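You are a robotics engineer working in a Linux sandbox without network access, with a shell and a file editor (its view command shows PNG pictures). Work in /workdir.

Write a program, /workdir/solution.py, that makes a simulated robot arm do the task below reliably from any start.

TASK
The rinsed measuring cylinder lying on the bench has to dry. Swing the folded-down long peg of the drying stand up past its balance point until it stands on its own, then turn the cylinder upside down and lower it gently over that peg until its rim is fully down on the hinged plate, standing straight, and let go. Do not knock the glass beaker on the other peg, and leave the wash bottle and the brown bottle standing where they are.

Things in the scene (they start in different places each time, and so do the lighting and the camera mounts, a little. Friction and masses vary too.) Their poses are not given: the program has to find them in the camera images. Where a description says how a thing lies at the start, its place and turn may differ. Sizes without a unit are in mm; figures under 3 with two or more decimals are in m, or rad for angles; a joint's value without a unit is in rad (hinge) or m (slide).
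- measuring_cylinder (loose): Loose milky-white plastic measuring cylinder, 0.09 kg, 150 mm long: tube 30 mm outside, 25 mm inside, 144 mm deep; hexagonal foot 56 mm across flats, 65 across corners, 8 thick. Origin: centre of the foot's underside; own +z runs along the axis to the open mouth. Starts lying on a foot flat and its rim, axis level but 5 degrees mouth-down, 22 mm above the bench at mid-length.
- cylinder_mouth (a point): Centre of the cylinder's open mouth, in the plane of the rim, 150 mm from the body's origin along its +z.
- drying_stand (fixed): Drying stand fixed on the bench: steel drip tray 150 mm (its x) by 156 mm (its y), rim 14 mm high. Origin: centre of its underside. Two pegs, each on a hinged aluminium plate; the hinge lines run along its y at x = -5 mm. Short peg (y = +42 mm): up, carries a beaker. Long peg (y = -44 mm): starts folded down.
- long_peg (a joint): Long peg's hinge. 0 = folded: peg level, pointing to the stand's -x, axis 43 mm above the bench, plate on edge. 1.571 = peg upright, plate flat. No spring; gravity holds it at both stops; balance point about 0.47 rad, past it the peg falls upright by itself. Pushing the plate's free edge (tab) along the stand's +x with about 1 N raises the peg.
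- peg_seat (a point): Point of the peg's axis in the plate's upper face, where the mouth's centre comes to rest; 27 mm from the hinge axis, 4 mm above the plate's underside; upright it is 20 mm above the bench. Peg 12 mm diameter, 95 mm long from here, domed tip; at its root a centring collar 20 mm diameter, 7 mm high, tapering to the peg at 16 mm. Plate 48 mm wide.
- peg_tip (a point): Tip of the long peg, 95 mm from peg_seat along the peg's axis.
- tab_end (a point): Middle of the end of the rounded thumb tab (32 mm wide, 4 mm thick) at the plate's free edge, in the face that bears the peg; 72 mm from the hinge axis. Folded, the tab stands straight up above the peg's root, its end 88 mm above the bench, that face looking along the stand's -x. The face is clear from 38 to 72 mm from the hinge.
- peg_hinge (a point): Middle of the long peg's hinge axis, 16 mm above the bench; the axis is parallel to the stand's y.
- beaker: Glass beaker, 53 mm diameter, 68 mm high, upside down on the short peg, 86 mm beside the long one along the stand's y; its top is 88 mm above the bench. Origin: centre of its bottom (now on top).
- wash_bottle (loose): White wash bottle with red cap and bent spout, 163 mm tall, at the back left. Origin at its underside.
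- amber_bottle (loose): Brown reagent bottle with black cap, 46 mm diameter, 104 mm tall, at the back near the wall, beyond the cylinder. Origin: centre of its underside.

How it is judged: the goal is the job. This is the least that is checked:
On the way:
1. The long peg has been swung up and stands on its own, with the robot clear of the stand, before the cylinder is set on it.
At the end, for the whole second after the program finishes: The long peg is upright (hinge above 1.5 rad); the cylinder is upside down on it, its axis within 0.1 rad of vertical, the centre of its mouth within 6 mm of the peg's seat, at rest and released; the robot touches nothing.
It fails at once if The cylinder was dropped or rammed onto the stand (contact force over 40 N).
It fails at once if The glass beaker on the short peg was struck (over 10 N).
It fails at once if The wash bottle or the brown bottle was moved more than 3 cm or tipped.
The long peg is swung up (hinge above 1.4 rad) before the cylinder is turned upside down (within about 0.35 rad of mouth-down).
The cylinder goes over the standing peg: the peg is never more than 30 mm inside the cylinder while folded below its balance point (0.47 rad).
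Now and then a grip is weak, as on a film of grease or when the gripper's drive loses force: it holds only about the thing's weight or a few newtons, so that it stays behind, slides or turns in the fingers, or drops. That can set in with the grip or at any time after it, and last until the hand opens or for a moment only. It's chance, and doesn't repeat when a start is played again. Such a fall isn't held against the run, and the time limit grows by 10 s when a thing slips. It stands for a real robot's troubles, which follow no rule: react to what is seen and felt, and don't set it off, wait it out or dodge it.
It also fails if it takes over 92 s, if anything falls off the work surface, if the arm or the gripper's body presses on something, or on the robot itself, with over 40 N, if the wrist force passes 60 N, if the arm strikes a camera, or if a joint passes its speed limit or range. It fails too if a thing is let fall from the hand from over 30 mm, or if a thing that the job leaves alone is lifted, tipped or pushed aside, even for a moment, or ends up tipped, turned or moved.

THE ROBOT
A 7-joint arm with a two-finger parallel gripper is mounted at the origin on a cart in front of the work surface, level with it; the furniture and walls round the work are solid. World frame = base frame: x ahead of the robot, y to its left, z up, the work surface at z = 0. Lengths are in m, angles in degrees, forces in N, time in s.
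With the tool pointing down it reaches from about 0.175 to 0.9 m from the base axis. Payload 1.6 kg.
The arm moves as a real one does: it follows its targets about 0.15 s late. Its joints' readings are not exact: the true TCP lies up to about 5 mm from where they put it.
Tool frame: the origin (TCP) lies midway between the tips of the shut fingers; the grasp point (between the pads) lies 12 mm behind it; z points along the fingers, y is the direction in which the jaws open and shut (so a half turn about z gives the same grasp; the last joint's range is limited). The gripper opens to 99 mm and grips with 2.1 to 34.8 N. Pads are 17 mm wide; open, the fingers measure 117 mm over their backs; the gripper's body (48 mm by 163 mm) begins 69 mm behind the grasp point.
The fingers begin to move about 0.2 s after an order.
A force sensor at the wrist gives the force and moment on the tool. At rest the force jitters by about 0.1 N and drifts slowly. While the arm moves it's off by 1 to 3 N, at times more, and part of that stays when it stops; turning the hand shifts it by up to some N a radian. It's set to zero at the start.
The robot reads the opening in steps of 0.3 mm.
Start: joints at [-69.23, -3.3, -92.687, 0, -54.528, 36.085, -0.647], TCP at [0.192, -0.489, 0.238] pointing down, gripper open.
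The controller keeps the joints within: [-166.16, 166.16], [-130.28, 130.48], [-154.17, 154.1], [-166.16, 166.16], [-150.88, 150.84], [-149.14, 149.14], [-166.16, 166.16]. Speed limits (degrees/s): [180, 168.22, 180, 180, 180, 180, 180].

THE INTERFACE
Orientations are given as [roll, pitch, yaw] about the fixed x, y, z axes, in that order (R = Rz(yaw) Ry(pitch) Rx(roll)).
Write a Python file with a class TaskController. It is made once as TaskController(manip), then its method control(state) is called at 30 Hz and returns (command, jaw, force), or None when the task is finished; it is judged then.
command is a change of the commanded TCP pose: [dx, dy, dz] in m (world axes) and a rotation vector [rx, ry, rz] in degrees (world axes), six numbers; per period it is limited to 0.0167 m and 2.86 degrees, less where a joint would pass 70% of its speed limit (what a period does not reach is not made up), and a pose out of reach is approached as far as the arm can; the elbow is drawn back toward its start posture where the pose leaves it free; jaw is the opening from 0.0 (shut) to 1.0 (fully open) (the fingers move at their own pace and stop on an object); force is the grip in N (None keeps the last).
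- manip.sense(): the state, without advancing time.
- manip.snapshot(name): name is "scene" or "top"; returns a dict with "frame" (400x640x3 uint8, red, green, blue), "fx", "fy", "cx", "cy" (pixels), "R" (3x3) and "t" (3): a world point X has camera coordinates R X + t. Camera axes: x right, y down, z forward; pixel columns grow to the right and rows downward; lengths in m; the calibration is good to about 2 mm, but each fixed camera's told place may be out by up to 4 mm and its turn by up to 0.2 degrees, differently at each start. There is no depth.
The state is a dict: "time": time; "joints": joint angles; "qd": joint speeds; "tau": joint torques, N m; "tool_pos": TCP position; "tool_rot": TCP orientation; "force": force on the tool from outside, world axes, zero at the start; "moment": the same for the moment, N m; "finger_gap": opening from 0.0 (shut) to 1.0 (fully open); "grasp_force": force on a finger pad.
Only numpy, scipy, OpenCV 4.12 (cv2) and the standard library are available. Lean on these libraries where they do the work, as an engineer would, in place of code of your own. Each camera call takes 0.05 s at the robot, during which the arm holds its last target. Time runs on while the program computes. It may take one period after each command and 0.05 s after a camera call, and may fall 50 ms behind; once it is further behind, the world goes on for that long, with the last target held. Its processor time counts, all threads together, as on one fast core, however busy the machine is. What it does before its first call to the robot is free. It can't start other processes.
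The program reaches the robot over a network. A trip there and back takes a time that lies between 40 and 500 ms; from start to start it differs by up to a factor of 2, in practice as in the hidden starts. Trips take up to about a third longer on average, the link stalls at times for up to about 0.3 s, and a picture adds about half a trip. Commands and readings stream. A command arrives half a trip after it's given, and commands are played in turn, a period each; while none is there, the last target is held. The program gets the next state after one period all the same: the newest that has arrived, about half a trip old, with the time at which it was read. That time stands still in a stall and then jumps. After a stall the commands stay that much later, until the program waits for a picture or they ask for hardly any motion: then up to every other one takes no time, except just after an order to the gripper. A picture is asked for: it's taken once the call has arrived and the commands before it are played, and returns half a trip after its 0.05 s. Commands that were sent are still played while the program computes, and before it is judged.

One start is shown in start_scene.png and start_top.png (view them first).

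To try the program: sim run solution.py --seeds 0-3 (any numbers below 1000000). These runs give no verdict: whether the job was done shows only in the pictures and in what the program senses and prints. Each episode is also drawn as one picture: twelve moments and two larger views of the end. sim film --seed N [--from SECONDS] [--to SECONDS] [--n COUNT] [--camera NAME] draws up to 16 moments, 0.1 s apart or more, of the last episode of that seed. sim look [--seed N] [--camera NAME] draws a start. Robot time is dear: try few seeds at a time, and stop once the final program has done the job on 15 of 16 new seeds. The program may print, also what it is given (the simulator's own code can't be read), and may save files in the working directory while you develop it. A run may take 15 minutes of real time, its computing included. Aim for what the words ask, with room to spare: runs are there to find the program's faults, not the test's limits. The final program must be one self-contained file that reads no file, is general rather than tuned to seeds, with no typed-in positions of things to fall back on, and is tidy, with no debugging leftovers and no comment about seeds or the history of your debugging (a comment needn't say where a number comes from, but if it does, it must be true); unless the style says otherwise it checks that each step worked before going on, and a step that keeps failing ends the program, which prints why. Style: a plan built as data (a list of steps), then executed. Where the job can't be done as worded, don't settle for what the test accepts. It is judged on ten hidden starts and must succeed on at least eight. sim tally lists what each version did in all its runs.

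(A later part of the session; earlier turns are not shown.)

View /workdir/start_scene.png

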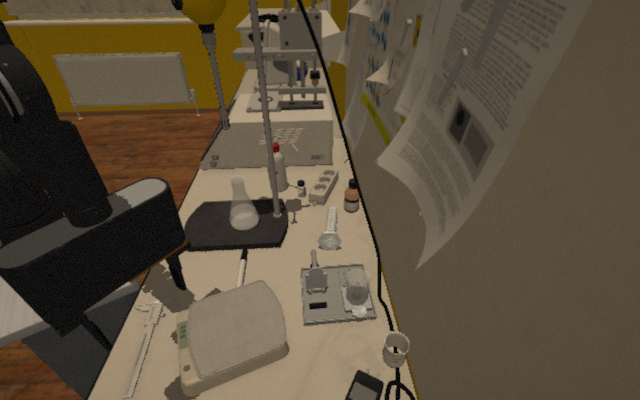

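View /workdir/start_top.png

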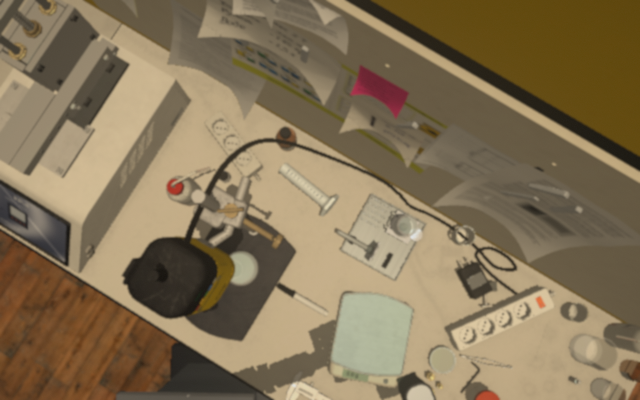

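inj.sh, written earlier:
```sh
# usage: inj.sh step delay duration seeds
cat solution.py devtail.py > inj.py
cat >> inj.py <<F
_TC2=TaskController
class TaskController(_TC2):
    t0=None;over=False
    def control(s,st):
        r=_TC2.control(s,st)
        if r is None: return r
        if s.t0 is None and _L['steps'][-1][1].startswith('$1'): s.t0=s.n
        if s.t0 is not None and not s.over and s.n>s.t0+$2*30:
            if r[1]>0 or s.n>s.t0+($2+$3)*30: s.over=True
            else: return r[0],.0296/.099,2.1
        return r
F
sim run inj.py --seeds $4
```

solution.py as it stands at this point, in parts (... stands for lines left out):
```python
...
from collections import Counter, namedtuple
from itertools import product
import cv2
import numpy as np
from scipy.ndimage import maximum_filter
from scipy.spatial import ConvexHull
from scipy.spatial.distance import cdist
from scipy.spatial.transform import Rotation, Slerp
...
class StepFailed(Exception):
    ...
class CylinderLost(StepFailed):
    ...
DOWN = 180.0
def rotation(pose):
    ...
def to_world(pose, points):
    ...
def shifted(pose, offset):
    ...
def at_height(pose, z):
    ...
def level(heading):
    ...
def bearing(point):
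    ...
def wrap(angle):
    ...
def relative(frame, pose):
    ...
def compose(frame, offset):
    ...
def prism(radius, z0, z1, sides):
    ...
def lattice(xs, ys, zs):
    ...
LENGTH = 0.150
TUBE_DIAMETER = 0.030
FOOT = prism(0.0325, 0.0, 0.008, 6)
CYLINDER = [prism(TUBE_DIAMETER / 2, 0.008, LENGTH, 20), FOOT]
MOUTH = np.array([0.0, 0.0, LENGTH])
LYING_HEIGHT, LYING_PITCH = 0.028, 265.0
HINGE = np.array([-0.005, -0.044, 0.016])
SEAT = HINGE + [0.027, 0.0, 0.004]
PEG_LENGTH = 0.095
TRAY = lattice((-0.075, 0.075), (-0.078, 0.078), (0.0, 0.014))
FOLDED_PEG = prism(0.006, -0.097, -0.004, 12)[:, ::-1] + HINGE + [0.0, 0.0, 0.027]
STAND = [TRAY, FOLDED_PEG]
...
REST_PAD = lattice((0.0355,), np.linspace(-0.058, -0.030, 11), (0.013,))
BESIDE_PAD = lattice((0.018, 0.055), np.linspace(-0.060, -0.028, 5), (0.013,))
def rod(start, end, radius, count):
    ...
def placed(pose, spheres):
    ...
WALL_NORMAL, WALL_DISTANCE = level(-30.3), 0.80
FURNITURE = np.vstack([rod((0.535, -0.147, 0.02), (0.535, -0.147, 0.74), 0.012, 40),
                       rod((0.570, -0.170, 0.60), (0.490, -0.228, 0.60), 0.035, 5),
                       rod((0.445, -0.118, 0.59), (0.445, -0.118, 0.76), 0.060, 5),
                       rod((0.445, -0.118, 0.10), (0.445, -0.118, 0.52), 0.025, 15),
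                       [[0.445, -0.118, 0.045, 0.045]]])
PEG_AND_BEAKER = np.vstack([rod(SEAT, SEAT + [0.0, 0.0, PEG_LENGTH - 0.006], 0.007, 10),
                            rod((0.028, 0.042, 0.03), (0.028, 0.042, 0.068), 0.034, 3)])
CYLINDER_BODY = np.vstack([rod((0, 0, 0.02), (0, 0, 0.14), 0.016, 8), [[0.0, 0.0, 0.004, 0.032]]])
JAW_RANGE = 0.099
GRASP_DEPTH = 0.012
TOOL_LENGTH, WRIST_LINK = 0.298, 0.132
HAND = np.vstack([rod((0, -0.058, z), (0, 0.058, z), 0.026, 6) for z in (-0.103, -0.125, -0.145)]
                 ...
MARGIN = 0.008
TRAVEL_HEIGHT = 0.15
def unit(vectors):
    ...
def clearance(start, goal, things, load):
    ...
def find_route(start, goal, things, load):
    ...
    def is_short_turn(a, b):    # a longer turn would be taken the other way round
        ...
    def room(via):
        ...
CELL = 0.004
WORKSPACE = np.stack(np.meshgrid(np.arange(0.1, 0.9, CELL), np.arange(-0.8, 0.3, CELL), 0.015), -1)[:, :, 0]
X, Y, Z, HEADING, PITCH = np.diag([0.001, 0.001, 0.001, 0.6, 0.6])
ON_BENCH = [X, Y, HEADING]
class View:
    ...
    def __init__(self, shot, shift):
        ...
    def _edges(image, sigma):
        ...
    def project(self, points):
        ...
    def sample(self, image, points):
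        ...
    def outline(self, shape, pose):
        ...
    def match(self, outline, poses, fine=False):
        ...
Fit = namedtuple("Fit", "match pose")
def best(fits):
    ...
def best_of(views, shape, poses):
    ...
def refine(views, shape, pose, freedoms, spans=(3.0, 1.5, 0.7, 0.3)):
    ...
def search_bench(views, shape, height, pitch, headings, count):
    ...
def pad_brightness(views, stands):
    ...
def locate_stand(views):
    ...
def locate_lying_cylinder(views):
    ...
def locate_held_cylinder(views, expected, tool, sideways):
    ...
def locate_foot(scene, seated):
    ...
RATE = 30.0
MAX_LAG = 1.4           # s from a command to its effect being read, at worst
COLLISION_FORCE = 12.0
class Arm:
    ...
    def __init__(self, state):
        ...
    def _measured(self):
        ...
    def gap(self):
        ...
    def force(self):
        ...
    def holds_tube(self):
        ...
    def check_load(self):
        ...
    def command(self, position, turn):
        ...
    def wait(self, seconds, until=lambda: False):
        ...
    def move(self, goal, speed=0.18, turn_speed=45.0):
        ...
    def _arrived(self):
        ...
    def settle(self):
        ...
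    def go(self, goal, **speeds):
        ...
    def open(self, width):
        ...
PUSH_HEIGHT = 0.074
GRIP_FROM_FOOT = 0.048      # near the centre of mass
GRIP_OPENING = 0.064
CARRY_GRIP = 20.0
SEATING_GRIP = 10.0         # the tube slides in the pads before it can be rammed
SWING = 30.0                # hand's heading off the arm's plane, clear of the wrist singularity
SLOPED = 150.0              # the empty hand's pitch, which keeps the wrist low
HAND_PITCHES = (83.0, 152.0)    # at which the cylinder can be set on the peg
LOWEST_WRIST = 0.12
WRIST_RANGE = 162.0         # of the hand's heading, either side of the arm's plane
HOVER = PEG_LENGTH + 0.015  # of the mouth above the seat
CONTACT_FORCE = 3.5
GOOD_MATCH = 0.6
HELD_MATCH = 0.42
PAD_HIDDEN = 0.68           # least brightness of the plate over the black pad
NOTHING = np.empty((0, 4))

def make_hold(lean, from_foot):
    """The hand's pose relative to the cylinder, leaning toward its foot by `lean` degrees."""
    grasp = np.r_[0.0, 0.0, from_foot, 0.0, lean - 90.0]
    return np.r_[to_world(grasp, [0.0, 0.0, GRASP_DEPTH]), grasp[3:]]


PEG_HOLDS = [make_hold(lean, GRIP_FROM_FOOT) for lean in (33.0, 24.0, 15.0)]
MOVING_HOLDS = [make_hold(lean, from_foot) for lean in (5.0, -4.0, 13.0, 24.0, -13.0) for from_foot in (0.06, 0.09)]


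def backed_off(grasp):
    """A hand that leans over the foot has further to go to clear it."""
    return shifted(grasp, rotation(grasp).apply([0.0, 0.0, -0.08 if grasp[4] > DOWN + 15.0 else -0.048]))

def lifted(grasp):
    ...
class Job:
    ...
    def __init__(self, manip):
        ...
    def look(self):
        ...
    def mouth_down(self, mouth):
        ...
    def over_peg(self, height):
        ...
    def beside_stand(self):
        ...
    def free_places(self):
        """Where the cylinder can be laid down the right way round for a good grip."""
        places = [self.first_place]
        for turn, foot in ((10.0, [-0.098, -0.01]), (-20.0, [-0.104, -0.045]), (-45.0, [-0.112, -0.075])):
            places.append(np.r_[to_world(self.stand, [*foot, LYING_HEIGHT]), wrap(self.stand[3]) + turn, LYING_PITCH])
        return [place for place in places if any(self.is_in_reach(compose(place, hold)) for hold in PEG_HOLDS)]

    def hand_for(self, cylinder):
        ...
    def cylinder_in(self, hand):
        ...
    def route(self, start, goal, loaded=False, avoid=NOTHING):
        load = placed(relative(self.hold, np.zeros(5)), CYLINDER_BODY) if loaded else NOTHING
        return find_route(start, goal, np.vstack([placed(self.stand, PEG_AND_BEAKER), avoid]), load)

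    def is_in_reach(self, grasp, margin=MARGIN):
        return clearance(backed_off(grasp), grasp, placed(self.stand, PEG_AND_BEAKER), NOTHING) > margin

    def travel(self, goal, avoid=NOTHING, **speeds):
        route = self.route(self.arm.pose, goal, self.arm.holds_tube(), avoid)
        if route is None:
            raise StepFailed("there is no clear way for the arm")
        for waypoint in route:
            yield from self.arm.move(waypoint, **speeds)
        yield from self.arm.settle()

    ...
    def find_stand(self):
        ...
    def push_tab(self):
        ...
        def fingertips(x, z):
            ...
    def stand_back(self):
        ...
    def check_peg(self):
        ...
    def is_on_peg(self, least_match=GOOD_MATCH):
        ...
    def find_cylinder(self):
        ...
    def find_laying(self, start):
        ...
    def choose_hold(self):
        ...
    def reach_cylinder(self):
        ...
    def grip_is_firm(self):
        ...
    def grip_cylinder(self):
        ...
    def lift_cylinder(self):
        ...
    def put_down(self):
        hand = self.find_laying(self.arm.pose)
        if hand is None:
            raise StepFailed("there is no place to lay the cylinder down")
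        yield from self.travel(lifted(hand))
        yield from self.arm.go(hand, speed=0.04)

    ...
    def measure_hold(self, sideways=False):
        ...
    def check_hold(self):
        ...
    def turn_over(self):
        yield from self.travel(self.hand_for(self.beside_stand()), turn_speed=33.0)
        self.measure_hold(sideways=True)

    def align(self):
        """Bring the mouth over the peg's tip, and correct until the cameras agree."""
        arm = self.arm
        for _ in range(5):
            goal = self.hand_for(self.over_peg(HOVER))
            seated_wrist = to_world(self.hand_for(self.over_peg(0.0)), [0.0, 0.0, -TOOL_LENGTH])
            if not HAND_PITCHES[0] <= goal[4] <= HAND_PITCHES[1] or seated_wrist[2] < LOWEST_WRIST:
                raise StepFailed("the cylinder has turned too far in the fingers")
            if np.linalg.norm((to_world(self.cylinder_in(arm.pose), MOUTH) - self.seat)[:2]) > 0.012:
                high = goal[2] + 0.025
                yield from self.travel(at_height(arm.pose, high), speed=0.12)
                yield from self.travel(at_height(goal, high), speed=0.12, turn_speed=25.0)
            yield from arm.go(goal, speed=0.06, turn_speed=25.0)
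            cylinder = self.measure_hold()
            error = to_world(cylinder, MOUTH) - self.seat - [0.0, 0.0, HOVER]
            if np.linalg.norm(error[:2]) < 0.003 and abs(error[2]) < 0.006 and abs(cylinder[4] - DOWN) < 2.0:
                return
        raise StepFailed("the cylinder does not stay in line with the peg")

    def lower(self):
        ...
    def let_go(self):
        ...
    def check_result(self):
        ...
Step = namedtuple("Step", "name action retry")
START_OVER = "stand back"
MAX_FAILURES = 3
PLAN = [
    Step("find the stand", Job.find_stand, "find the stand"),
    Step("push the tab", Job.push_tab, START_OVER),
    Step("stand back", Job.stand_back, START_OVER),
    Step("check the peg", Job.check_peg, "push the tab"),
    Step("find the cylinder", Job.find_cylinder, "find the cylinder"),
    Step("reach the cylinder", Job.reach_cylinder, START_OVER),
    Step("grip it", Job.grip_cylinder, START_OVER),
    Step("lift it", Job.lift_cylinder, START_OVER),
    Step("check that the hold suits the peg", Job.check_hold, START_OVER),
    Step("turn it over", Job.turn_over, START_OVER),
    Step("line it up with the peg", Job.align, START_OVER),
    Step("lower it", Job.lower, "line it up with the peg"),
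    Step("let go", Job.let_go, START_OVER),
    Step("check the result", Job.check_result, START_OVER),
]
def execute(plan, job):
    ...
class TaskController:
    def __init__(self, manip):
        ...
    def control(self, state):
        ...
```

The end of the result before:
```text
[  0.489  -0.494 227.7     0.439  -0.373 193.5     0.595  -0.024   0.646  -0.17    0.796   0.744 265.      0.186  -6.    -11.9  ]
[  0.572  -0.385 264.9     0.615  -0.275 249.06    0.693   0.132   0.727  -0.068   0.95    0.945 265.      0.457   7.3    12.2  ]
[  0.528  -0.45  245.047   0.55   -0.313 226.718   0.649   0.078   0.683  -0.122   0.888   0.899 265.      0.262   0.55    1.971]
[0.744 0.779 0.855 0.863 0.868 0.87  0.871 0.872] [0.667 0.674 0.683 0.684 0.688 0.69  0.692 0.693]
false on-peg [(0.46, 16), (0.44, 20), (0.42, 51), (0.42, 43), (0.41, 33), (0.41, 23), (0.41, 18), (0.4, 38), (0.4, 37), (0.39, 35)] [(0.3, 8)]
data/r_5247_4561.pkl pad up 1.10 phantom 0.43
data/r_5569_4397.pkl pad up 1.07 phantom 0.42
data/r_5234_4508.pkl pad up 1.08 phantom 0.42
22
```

```bash
cd /workdir; sh inj.sh lower 1.0 60 7; sh inj.sh lift 1.0 0.25 8
```

```text
seed 7: ran (38.63 s, 0.56 s of it while the program computed)
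  peaks (forces smoothed over 0.04 s; joint_speed as a share of its limit): {'wrist_N': 1.57, 'joint_speed': 0.46}
  printed:
    8.8 lying m=0.95 [  0.5763  -0.3175   0.028  242.22   265.    ] pad 1.09
    20.6 held m=0.71 [-3.8  3.5 -1.1  0.  -0.9] mouth [108.9 114.3  38.9] pitch 179.1 F [-3.5  0.7 -1.8]
    25.3 held m=0.74 [-0.2  0.  -1.8  0.   0. ] mouth [ -0.2   0.  108.2] pitch 180.0 F [-2.7  1.1 -2.1]
    33.9 foot m=0.74 [-0.9  0.6 -1.9 -0.7  0. ] F [-3.   1.1 -0.9]
    36.6 foot m=0.88 [-1.   0.7 -1.9 -0.5  0. ] F [-3.2  1.  -0.9]
    The cylinder stands on the peg.
    data/r_5253_4249.pkl find@0 push@0 stand@7 check@8 find@8 reach@9 grip@14 lift@15 check@16 turn@16 line@21 lower@25 let@34 check@37
seed 7 drawn, picture: /workdir/pics/film_84_7.png
1 run
seed 8: ran (52.93 s, 1.01 s of it while the program computed)
  peaks (forces smoothed over 0.04 s; joint_speed as a share of its limit): {'wrist_N': 11.69, 'joint_speed': 0.48}
  printed:
    8.6 lying m=0.92 [  0.5953  -0.3077   0.028  223.8    265.    ] pad 1.05
    20.8 s: 'turn it over' failed: the cylinder slipped out of the fingers
    23.6 foot m=0.36 [ 1.6 -1.1 22.8 48.1  0. ] F [1.3 0.4 1. ]
    23.6 lying m=0.90 [  0.5596  -0.2663   0.028  223.38   265.    ] pad 1.05
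    35.7 held m=0.67 [-2.3  3.2  0.4  0.   0. ] mouth [104.9 116.9  40.4] pitch 180.0 F [2.6 0.2 0. ]
    39.6 held m=0.67 [-1.3  0.2 -1.6  0.  -0.2] mouth [ -0.8   0.2 108.4] pitch 179.8 F [ 1.8  0.  -0.1]
    48.4 foot m=0.69 [ 0.6 -0.4  0.4  1.6  0. ] F [ 0.6 -0.  11. ]
    51.0 foot m=0.84 [-0.   0.  -1.5  0.   0. ] F [1.9 0.  1.3]
    The cylinder stands on the peg.
    data/r_5301_4188.pkl find@0 push@0 stand@7 check@8 find@8 reach@9 grip@14 lift@15 check@16 turn@16 stand@21 check@23 find@23 reach@24 grip@29 lift@30 check@31 turn@31 line@36 lower@40 let@48 check@51
seed 8 drawn, picture: /workdir/pics/film_85_8.png
1 run
```

```bash
cd /workdir; sed -n '1,/^# -* vision/p' solution.py; sed -n '/^def locate_held/,/^# -* arm/p' solution.py; awk 'length>115{print FILENAME": "FNR": "length}' solution.py; for n in $(grep -oE "^[A-Z_]+ |def [a-z_]+" solution.py | sed 's/def //'); do [ $(grep -cw $n solution.py) -lt 2 ] && echo unused $n; done; wc -l solution.py
```

```text
"""Raise the drying stand's long peg and set the measuring cylinder upside down on it.

The stand and the cylinder are found by matching their outlines in both cameras.
The cylinder is gripped with the hand leaning toward its foot, so that the hand
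still slopes downward once the mouth points down. Its pose in the hand is then
measured against the stand, which cancels the errors of cameras and joints.
PLAN, at the end of the file, lists the steps; TaskController executes them.
"""
from collections import Counter, namedtuple
from itertools import product

import cv2
import numpy as np
from scipy.ndimage import maximum_filter
from scipy.spatial import ConvexHull
from scipy.spatial.distance import cdist
from scipy.spatial.transform import Rotation, Slerp

cv2.setNumThreads(1)


class StepFailed(Exception):
    """A step did not have its effect."""


class CylinderLost(StepFailed):
    """The cylinder is no longer between the fingers."""


# ---------------------------------------------------------------- geometry
# A pose is [x, y, z, heading, pitch] (m, degrees) with R = Rz(heading) Ry(pitch).
# Its y axis is always level; pitch 180 points its z axis straight down.

DOWN = 180.0


def rotation(pose):
    return Rotation.from_euler("ZY", pose[3:5], degrees=True)


def to_world(pose, points):
    return rotation(pose).apply(points) + pose[:3]


def shifted(pose, offset):
    return pose + np.r_[offset, 0.0, 0.0]


def at_height(pose, z):
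    return np.r_[pose[:2], z, pose[3:]]


def level(heading):
    return np.array([np.cos(np.radians(heading)), np.sin(np.radians(heading)), 0.0])


def bearing(point):
    return np.degrees(np.arctan2(point[1], point[0]))


def wrap(angle):
    return (angle + 180.0) % 360.0 - 180.0


def relative(frame, pose):
    """`pose` as seen from `frame`, which has the same heading."""
    return np.r_[rotation(frame).inv().apply(pose[:3] - frame[:3]), 0.0, pose[4] - frame[4]]


def compose(frame, offset):
    """The inverse of `relative`."""
    return np.r_[to_world(frame, offset[:3]), frame[3], frame[4] + offset[4]]


def prism(radius, z0, z1, sides):
    """Corners of a prism along z, with one corner on the y axis."""
    angles = np.arange(sides) * 2 * np.pi / sides
    return np.array([[radius * np.sin(a), radius * np.cos(a), z] for a in angles for z in (z0, z1)])


def lattice(xs, ys, zs):
    return np.array(list(product(xs, ys, zs)))


# Things in their own frames; a shape is a list of convex parts.
LENGTH = 0.150
TUBE_DIAMETER = 0.030
FOOT = prism(0.0325, 0.0, 0.008, 6)
CYLINDER = [prism(TUBE_DIAMETER / 2, 0.008, LENGTH, 20), FOOT]
MOUTH = np.array([0.0, 0.0, LENGTH])
LYING_HEIGHT, LYING_PITCH = 0.028, 265.0

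HINGE = np.array([-0.005, -0.044, 0.016])
SEAT = HINGE + [0.027, 0.0, 0.004]
PEG_LENGTH = 0.095
TRAY = lattice((-0.075, 0.075), (-0.078, 0.078), (0.0, 0.014))
FOLDED_PEG = prism(0.006, -0.097, -0.004, 12)[:, ::-1] + HINGE + [0.0, 0.0, 0.027]
STAND = [TRAY, FOLDED_PEG]
# The black pad on which the long peg's plate lands, and the tray's floor beside it.
REST_PAD = lattice((0.0355,), np.linspace(-0.058, -0.030, 11), (0.013,))
BESIDE_PAD = lattice((0.018, 0.055), np.linspace(-0.060, -0.028, 5), (0.013,))


# --------------------------------------------------------------- clearance
# Bodies are rows of spheres, [x, y, z, radius].

def rod(start, end, radius, count):
    return np.c_[np.linspace(start, end, count), np.full(count, radius)]


def placed(pose, spheres):
    return np.c_[to_world(pose, spheres[:, :3]), spheres[:, 3]]


# Keep-out zones of the fixed furniture: the wall, and the homogeniser's column,
# carriage, head, shaft and flask. The overhead parts include a margin.
WALL_NORMAL, WALL_DISTANCE = level(-30.3), 0.80
FURNITURE = np.vstack([rod((0.535, -0.147, 0.02), (0.535, -0.147, 0.74), 0.012, 40),
                       rod((0.570, -0.170, 0.60), (0.490, -0.228, 0.60), 0.035, 5),
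                       rod((0.445, -0.118, 0.59), (0.445, -0.118, 0.76), 0.060, 5),
                       rod((0.445, -0.118, 0.10), (0.445, -0.118, 0.52), 0.025, 15),
                       [[0.445, -0.118, 0.045, 0.045]]])
PEG_AND_BEAKER = np.vstack([rod(SEAT, SEAT + [0.0, 0.0, PEG_LENGTH - 0.006], 0.007, 10),
                            rod((0.028, 0.042, 0.03), (0.028, 0.042, 0.068), 0.034, 3)])
CYLINDER_BODY = np.vstack([rod((0, 0, 0.02), (0, 0, 0.14), 0.016, 8), [[0.0, 0.0, 0.004, 0.032]]])

JAW_RANGE = 0.099
GRASP_DEPTH = 0.012
TOOL_LENGTH, WRIST_LINK = 0.298, 0.132
HAND = np.vstack([rod((0, -0.058, z), (0, 0.058, z), 0.026, 6) for z in (-0.103, -0.125, -0.145)]
                 + [rod((0, y, -0.075), (0, y, -0.006), 0.008, 6) for y in (-0.036, 0.036)]
                 + [rod((0, 0, -0.18), (0, 0, -0.26), 0.035, 3)])
MARGIN = 0.008
TRAVEL_HEIGHT = 0.15


def unit(vectors):
    return vectors / np.linalg.norm(vectors, axis=-1, keepdims=True)


def clearance(start, goal, things, load):
    """Least distance to the furniture and to `things` as the hand moves from `start`
    to `goal`, with `load` in it. Wrist and forearm are placed approximately."""
    shares = np.linspace(0.0, 1.0, 14)
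    turns = Slerp([0, 1], Rotation.concatenate([rotation(start), rotation(goal)]))(shares).as_matrix()
    tips = np.linspace(start[:3], goal[:3], len(shares))
    hand = np.vstack([HAND, load])
    hand_points = hand[:, :3] @ turns.transpose(0, 2, 1) + tips[:, None]
    wrist = tips - TOOL_LENGTH * turns[:, :, 2]
    elbow = 0.1 * unit(wrist * [1, 1, 0]) + [0.0, 0.0, 0.63]
    knuckle = wrist + WRIST_LINK * unit(unit(elbow - wrist) - turns[:, :, 2])
    arm_points = np.concatenate([np.linspace(wrist, knuckle, 3), np.linspace(knuckle, elbow, 9)])
    points = np.vstack([hand_points.reshape(-1, 3), arm_points.reshape(-1, 3)])
    radii = np.r_[np.tile(hand[:, 3], len(shares)), np.full(arm_points.size // 3, 0.05)]
    obstacles = np.vstack([FURNITURE, things])
    gaps = (cdist(points, obstacles[:, :3]) - obstacles[:, 3]).min(axis=1)
    return (np.minimum(gaps, WALL_DISTANCE - points @ WALL_NORMAL) - radii).min()


def find_route(start, goal, things, load):
    """Waypoints from `start` to `goal`: straight if that is clear, else by the
    roomiest of some detours. None if there is no way."""
    def is_short_turn(a, b):    # a longer turn would be taken the other way round
        return abs(a[3] - b[3]) < 175.0

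    def room(via):
        if not (is_short_turn(start, via) and is_short_turn(via, goal)):
            return -np.inf
        return min(clearance(start, via, things, load), clearance(via, goal, things, load))

    if is_short_turn(start, goal) and clearance(start, goal, things, load) > MARGIN:
        return [goal]
    if min(clearance(end, end, things, load) for end in (start, goal)) <= MARGIN:
        return None
    middle = (start + goal) / 2
    high = max(start[2], goal[2], TRAVEL_HEIGHT)
    places = [start[:3], middle[:3], goal[:3]]
    places += [np.r_[scale * end[:2], z] for end in (start, goal)
               for scale, z in ((1.0, high), (0.82, high), (0.82, 0.085))]
    turns = [start[3:], goal[3:], middle[3:], [middle[3], start[4]]]
    via = max((np.r_[place, turn] for place, turn in product(places, turns)), key=room)
    return [via, goal] if room(via) > MARGIN else None


# ------------------------------------------------------------------ vision
def locate_held_cylinder(views, expected, tool, sideways):
    """The cylinder between the pads, where it may have turned and slid. Its place
    across the jaws is measured too if `sideways`, which needs the top camera and
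    bare bench below."""
    views = views if sideways else views[1:]
    grasp = to_world(tool, [0.0, 0.0, -GRASP_DEPTH])
    across = level(expected[3] + 90.0)
    pivot = grasp + across * ((expected[:3] - grasp) @ across)
    slides = lattice(np.arange(-0.016, 0.017, 0.004), (0.0,), np.arange(-0.120, 0.0, 0.004))
    fits = []
    for pitch in np.arange(DOWN - 92.0, DOWN + 93.0, 4.0):
        frame = np.r_[pivot, expected[3], pitch]
        poses = np.c_[to_world(frame, slides), np.tile(frame[3:], (len(slides), 1))]
        fits.append(best_of(views, CYLINDER, poses))
    freedoms = [np.r_[0.001 * level(expected[3]), 0, 0], Z, PITCH]
    if sideways:
        freedoms.append(np.r_[0.001 * across, 0, 0])
    return best(refine(views, CYLINDER, guess, freedoms) for guess in (expected, best(fits).pose))


def locate_foot(scene, seated):
    """The foot of the upturned cylinder near its `seated` pose. Unlike the tube,
    it stands out against the bench when the cylinder is on the peg."""
    across = scene.R[0] * [1, 1, 0]
    steps = np.arange(-0.04, 0.041, 0.004)
    offsets = np.array([np.r_[a * across + [0, 0, z], 0, 0] for a, z in product(steps, steps)])
    rough = best(best_of([scene], [FOOT], seated + offsets + [0, 0, 0, spin, 0]) for spin in range(0, 60, 10))
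    return refine([scene], [FOOT], rough.pose, [np.r_[0.001 * across, 0, 0], Z, HEADING])


# --------------------------------------------------------------------- arm
solution.py: 489: 116
solution.py: 536: 118
unused control
828 solution.py
```

```bash
cd /workdir; python3 - <<'E'
s=open('solution.py').read()
def rep(a,b):
    global s
    assert s.count(a)==1,a
    s=s.replace(a,b)
rep("which cancels the errors of cameras and joints.","which cancels most of the cameras' and joints' errors.")
rep('''    def travel(self, goal, avoid=NOTHING, **speeds):
        route = self.route(self.arm.pose, goal, self.arm.holds_tube(), avoid)''','''    def travel(self, goal, loaded=False, avoid=NOTHING, **speeds):
        route = self.route(self.arm.pose, goal, loaded, avoid)''')
rep("self.travel(lifted(hand))","self.travel(lifted(hand), loaded=True)")
rep("self.hand_for(self.beside_stand()), turn_speed","self.hand_for(self.beside_stand()), loaded=True, turn_speed")
rep("at_height(goal, high), speed=0.12","at_height(goal, high), loaded=True, speed=0.12")
rep('''MOVING_HOLDS = [make_hold(lean, from_foot) for lean in (5.0, -4.0, 13.0, 24.0, -13.0) for from_foot in (0.06, 0.09)]''','''MOVING_HOLDS = [make_hold(*hold) for hold in product((5.0, -4.0, 13.0, 24.0, -13.0), (0.06, 0.09))]''')
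rep("PEG_HOLDS = [","# In order of preference: holds for setting the cylinder on the peg, and for only moving it.\nPEG_HOLDS = [")
rep('''            places.append(np.r_[to_world(self.stand, [*foot, LYING_HEIGHT]), wrap(self.stand[3]) + turn, LYING_PITCH])
''','''            origin = to_world(self.stand, [*foot, LYING_HEIGHT])
            places.append(np.r_[origin, wrap(self.stand[3]) + turn, LYING_PITCH])
''')
rep("# The black pad on which the long peg's plate lands, and the tray's floor beside it.","# Points on the black pad where the long peg's plate lands, and on the tray beside it.")
open('solution.py','w').write(s)
E
export OMP_NUM_THREADS=1; for k in 0 1 2 3; do python3 mock.py n $((k*24)) $((k*24+24)) > o$k.txt 2>&1 & done; wait; cat o[0-3].txt | wc -l; cat o[0-3].txt | grep -v "lost 0 \[(33, True)\] ok"; cat o[0-3].txt | sed 's/\[/ /g;s/\]/ /g' | awk '{print $5,$6,$7,$1}' | sort -n | head -4
```

```text
96
18 t=35 cpu 0.0 [ 70. 114. 106.  76.] @14 [ 83.  15. 137.  93.  55.  36. 128.] lost 8 [(24, True)] ok
53 t=37 cpu 0.1 [ 11. -22.  11.  76.] @16 [ 86.  34. 145.  90.  55.  39. 128.] lost 8 [(24, True)] ok
66 t=35 cpu 0.0 [69. 96. 85. 76.] @14 [ 81.  15. 137.  94.  55.  36. 128.] lost 4 [(24, True)] ok
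11. -22. 11. 53
30. -12. 27. 5
30. 44. 81. 64
35. 41. 81. 58
```

```bash
cd /workdir; sim run solution.py --seeds 2000-2015 | tee final.txt | grep -v drawn; cat > fm.py <<'E'
import re,cv2,numpy as np,sys
fs=re.findall(r'seed (\d+) drawn, picture: (\S+)',open(sys.argv[1]).read());ims=[]
for s,f in fs:
    im=cv2.imread(f)[675:,600:][130:400,170:420];im=cv2.resize(im,None,fx=1.3,fy=1.3,interpolation=cv2.INTER_CUBIC);cv2.putText(im,s,(4,18),0,.6,(0,0,255),2);ims.append(im)
while len(ims)%6:ims.append(ims[0]*0)
cv2.imwrite('m.png',np.vstack([np.hstack(ims[i:i+6]) for i in range(0,len(ims),6)]))
E
python3 fm.py final.txt
```

View /workdir/m.png

```text
seed 2000: ran (38.03 s, 0.66 s of it while the program computed)
  peaks (forces smoothed over 0.04 s; joint_speed as a share of its limit): {'wrist_N': 9.76, 'joint_speed': 0.48}
  printed:
    The cylinder stands on the peg.
seed 2001: ran (36.28 s, 0.67 s of it while the program computed)
  peaks (forces smoothed over 0.04 s; joint_speed as a share of its limit): {'wrist_N': 10.06, 'joint_speed': 0.49}
  printed:
    The cylinder stands on the peg.
seed 2002: ran (38.31 s, 0.62 s of it while the program computed)
  peaks (forces smoothed over 0.04 s; joint_speed as a share of its limit): {'wrist_N': 12.93, 'joint_speed': 0.49}
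  printed:
    The cylinder stands on the peg.
seed 2003: ran (37.58 s, 0.67 s of it while the program computed)
  peaks (forces smoothed over 0.04 s; joint_speed as a share of its limit): {'wrist_N': 9.9, 'joint_speed': 0.47}
  printed:
    The cylinder stands on the peg.
seed 2004: ran (36.9 s, 0.62 s of it while the program computed)
  peaks (forces smoothed over 0.04 s; joint_speed as a share of its limit): {'wrist_N': 8.0, 'joint_speed': 0.48}
  printed:
    The cylinder stands on the peg.
seed 2005: ran (39.18 s, 0.62 s of it while the program computed)
  peaks (forces smoothed over 0.04 s; joint_speed as a share of its limit): {'wrist_N': 8.82, 'joint_speed': 0.46}
  printed:
    The cylinder stands on the peg.
seed 2006: ran (37.82 s, 0.6 s of it while the program computed)
  peaks (forces smoothed over 0.04 s; joint_speed as a share of its limit): {'wrist_N': 10.4, 'joint_speed': 0.47}
  printed:
    The cylinder stands on the peg.
seed 2007: ran (38.72 s, 0.68 s of it while the program computed)
  peaks (forces smoothed over 0.04 s; joint_speed as a share of its limit): {'wrist_N': 10.52, 'joint_speed': 0.47}
  printed:
    The cylinder stands on the peg.
seed 2008: ran (37.64 s, 0.61 s of it while the program computed)
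  peaks (forces smoothed over 0.04 s; joint_speed as a share of its limit): {'wrist_N': 5.43, 'joint_speed': 0.47}
  printed:
    The cylinder stands on the peg.
seed 2009: ran (37.6 s, 0.74 s of it while the program computed)
  peaks (forces smoothed over 0.04 s; joint_speed as a share of its limit): {'wrist_N': 9.2, 'joint_speed': 0.47}
  printed:
    The cylinder stands on the peg.
seed 2010: ran (37.5 s, 0.56 s of it while the program computed)
  peaks (forces smoothed over 0.04 s; joint_speed as a share of its limit): {'wrist_N': 11.57, 'joint_speed': 0.48}
  printed:
    The cylinder stands on the peg.
seed 2011: ran (38.78 s, 0.65 s of it while the program computed)
  peaks (forces smoothed over 0.04 s; joint_speed as a share of its limit): {'wrist_N': 12.09, 'joint_speed': 0.48}
  printed:
    The cylinder stands on the peg.
seed 2012: ran (39.11 s, 0.68 s of it while the program computed)
  peaks (forces smoothed over 0.04 s; joint_speed as a share of its limit): {'wrist_N': 13.64, 'joint_speed': 0.47}
  printed:
    The cylinder stands on the peg.
seed 2013: ran (38.13 s, 0.77 s of it while the program computed)
  peaks (forces smoothed over 0.04 s; joint_speed as a share of its limit): {'wrist_N': 7.51, 'joint_speed': 0.69}
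  printed:
    The cylinder stands on the peg.
seed 2014: ran (39.83 s, 0.6 s of it while the program computed)
  peaks (forces smoothed over 0.04 s; joint_speed as a share of its limit): {'wrist_N': 13.78, 'joint_speed': 0.47}
  printed:
    The cylinder stands on the peg.
seed 2015: ran (35.74 s, 0.66 s of it while the program computed)
  peaks (forces smoothed over 0.04 s; joint_speed as a share of its limit): {'wrist_N': 8.07, 'joint_speed': 0.47}
  printed:
    The cylinder stands on the peg.
16 run
```

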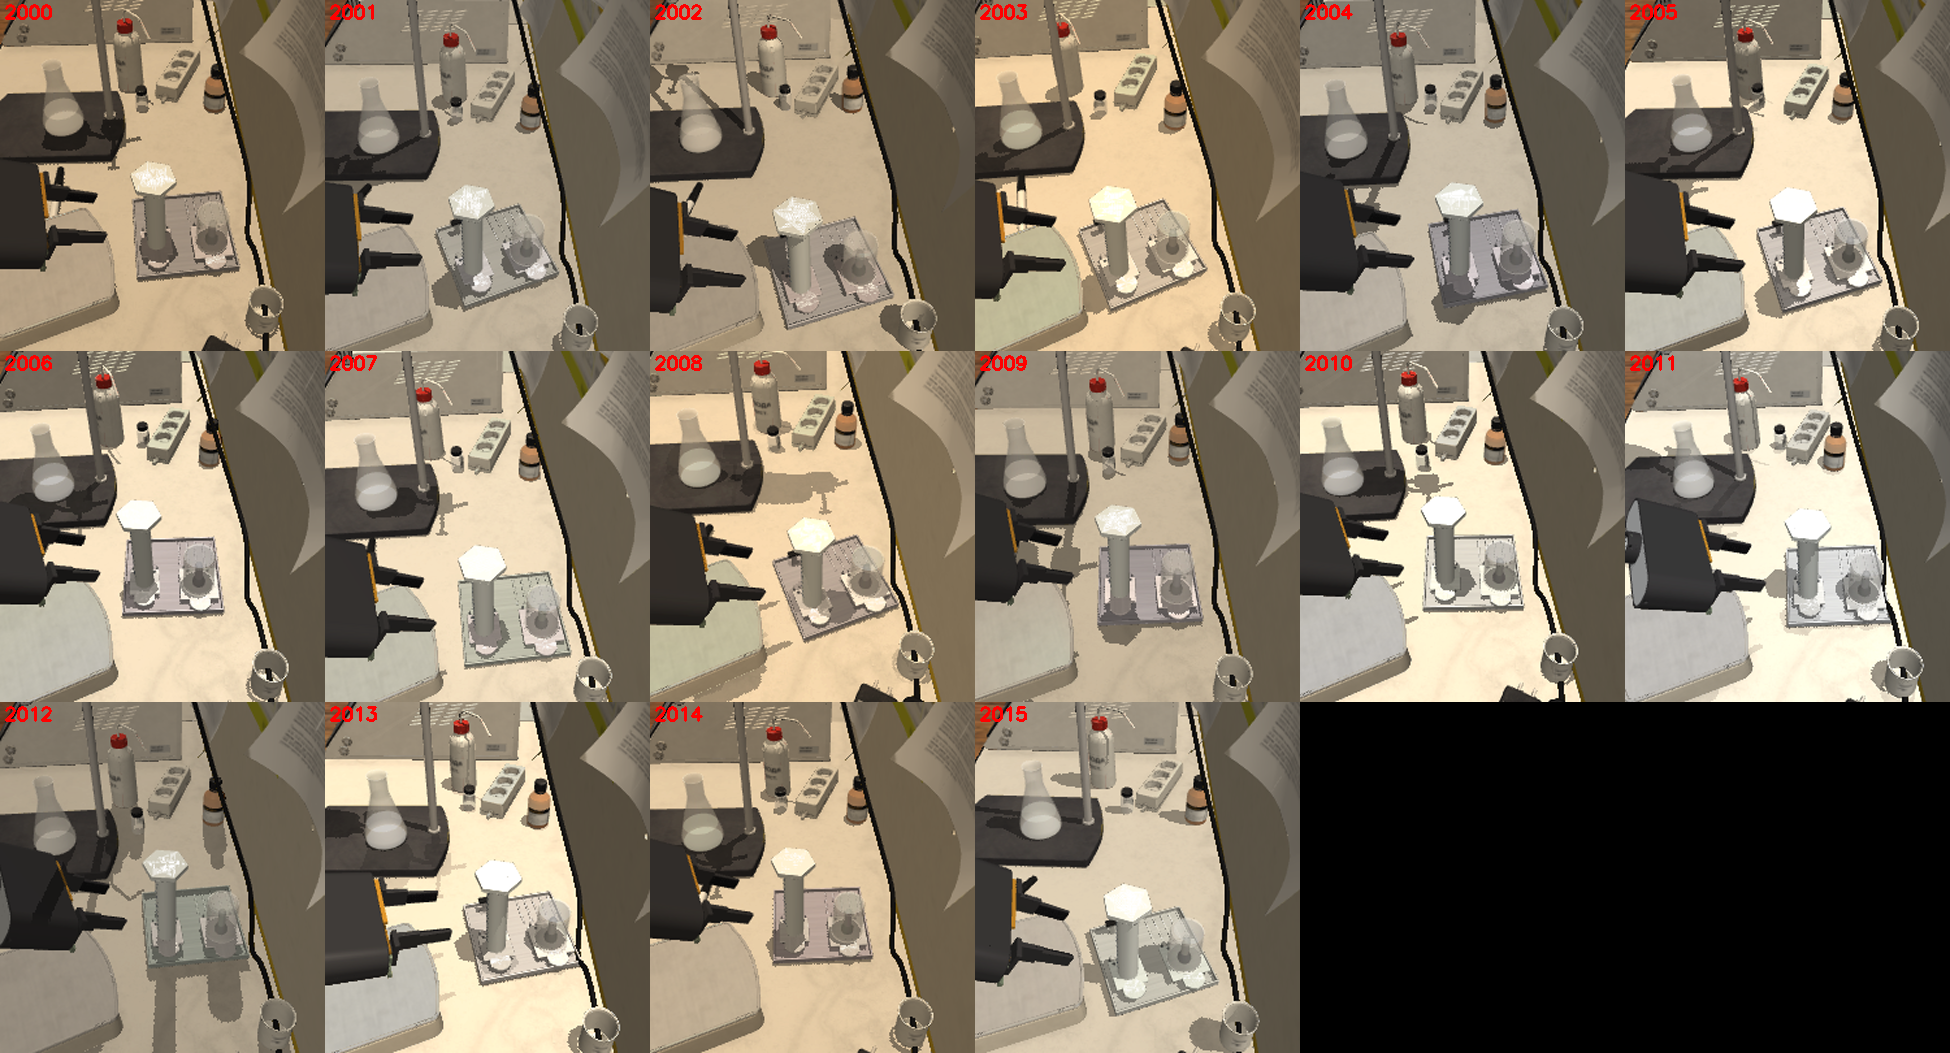

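```bash
cd /workdir; sim tally | cut -c1-230; mkdir -p dev; mv *.txt *.sh m*.png g_*.png dev/ 2>/dev/null; for f in *.py; do [ $f = solution.py ] || mv $f dev/; done; ls
```

```text
versions 1-5: 22 runs
version 6, p2.py: 1 runs, on seeds 5; peak wrist force 1 N, highest fall 0 mm, largest shift of a thing to be left alone 0 mm
version 7, dev.py: 8 runs, on seeds 2,8-14; peak wrist force 2 N, highest fall 0 mm, largest shift of a thing to be left alone 1 mm
version 8, dev.py: 11 runs, on seeds 2,13-22; peak wrist force 12 N, highest fall 4 mm, largest shift of a thing to be left alone 88 mm
version 9, probe.py: 36 runs, on seeds 100-135; peak wrist force 0 N, highest fall 0 mm, largest shift of a thing to be left alone 1 mm
version 10, inj.py: 1 runs, on seeds 3; peak wrist force 2 N, highest fall 0 mm, largest shift of a thing to be left alone 0 mm
version 11, inj.py: 1 runs, on seeds 4; peak wrist force 2 N, highest fall 2 mm, largest shift of a thing to be left alone 0 mm
version 12, inj.py: 1 runs, on seeds 6; peak wrist force 1 N, highest fall 54 mm, largest shift of a thing to be left alone 0 mm
version 13, inj.py: 1 runs, on seeds 3; peak wrist force 2 N, highest fall 0 mm, largest shift of a thing to be left alone 0 mm
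version 14, inj.py: 1 runs, on seeds 6; peak wrist force 10 N, highest fall 51 mm, largest shift of a thing to be left alone 0 mm
version 15, inj.py: 1 runs, on seeds 7; peak wrist force 2 N, highest fall 4 mm, largest shift of a thing to be left alone 1 mm
version 16, inj.py: 1 runs, on seeds 8; peak wrist force 12 N, highest fall 28 mm, largest shift of a thing to be left alone 1 mm
version 17, solution.py as it stands: 16 runs, on seeds 2000-2015; peak wrist force 14 N, highest fall 0 mm, largest shift of a thing to be left alone 1 mm
data
dev
pics
solution.py
start_scene.png
start_top.png
starts.npy
```

```bash
cd /workdir; python3 - <<'E'
import cv2,numpy as np,glob
rows=[]
for f in ['pics/film_32_2.png']+sorted(glob.glob('pics/film_42_*')):
    im=cv2.imread(f);a=im[0:225,0:300][60:215,60:210];b=im[675:,600:][120:430,120:420]
    r=np.hstack([cv2.resize(a,(300,310),interpolation=cv2.INTER_CUBIC),b]);cv2.putText(r,f[10:-4],(4,18),0,.6,(0,0,255),2);rows.append(r)
rows.append(rows[0]*0)
cv2.imwrite('m.png',np.vstack([np.hstack(rows[i:i+3]) for i in range(0,12,3)]))
E
```

View /workdir/m.png

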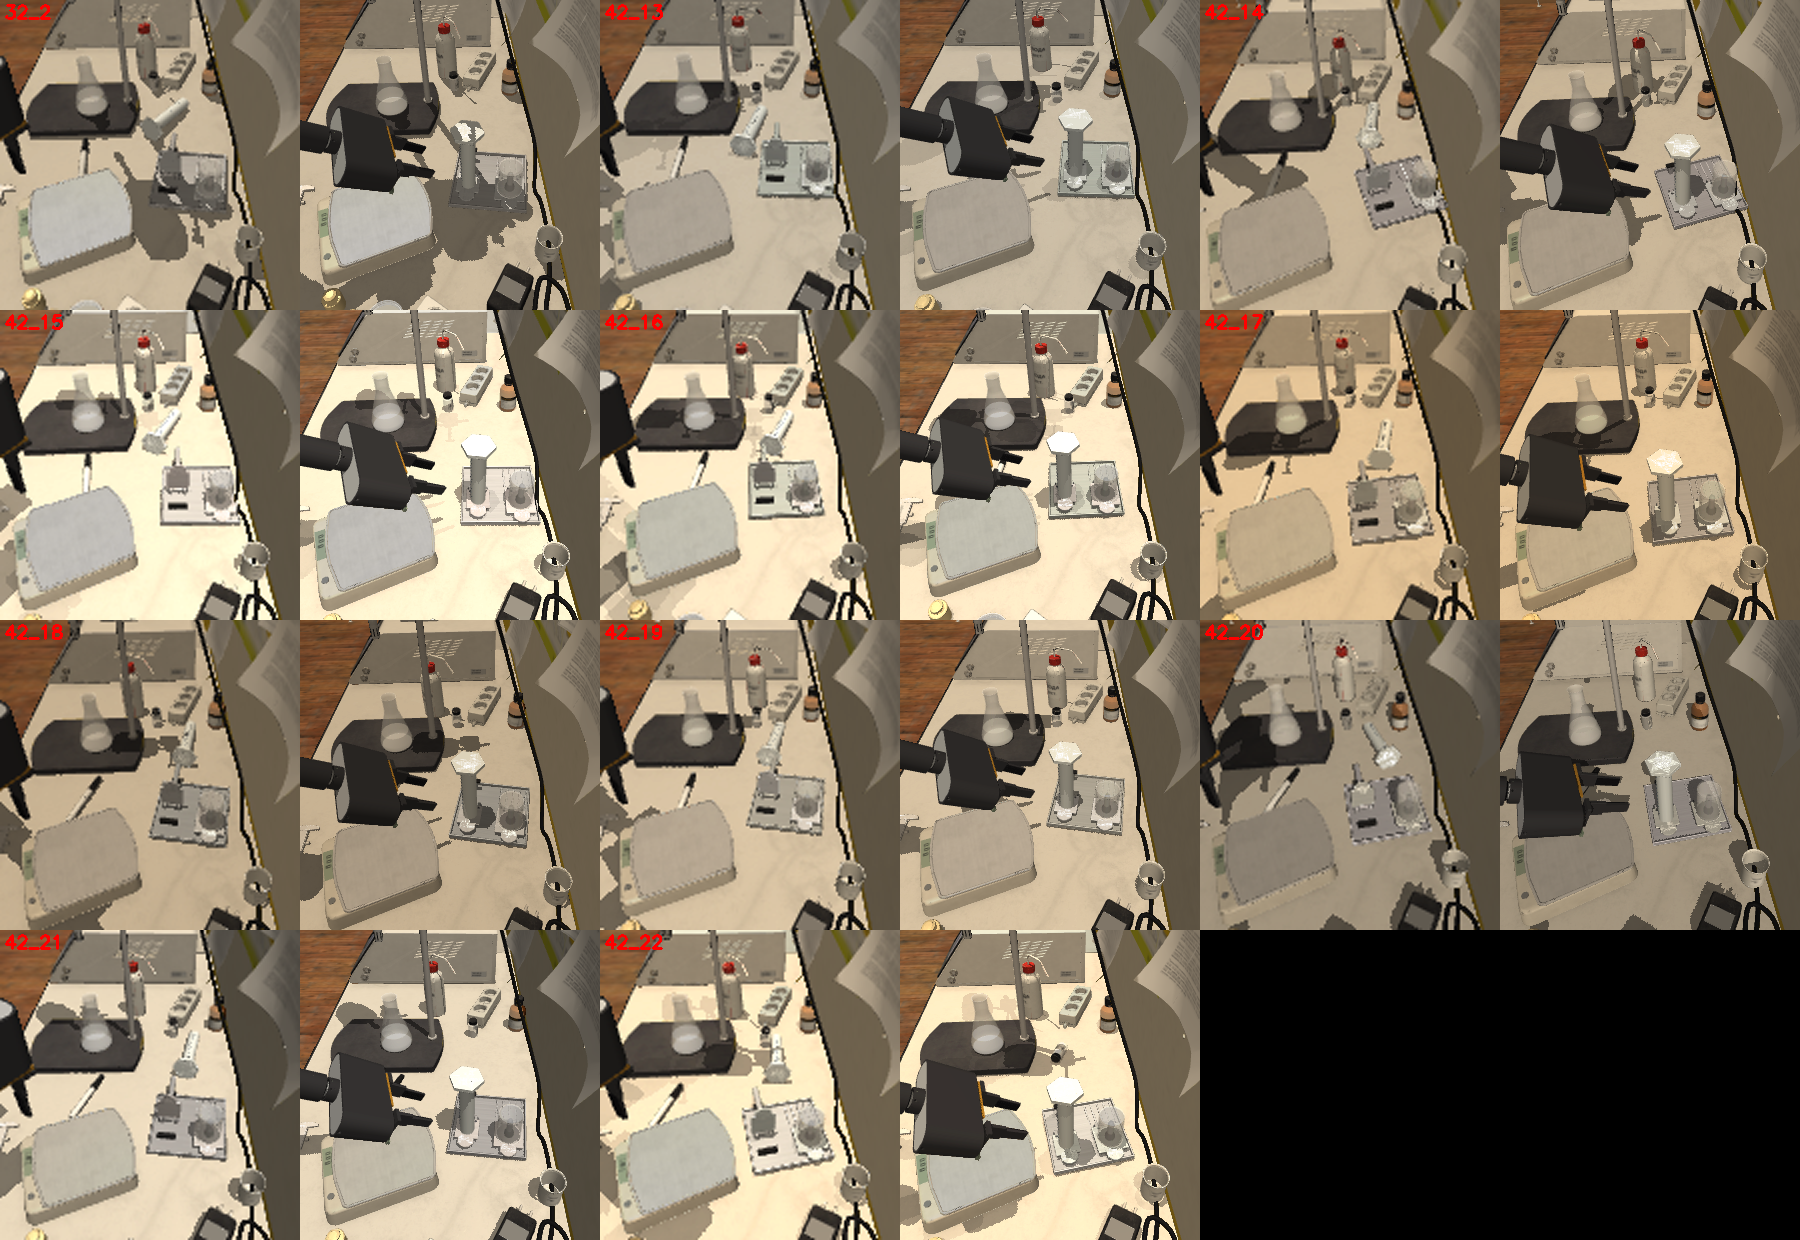

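```bash
cd /workdir; sim film --seed 22 --from 15.5 --to 19.3 --n 12 --camera top; sim film --seed 22 --from 15.5 --to 19.3 --n 12; sim look --seed 22 --camera top
```

```text
picture: /workdir/pics/part_5_22.png
picture: /workdir/pics/part_6_22.png
picture: /workdir/pics/look_3.png
```

View /workdir/pics/part_5_22.png

View /workdir/pics/part_6_22.png

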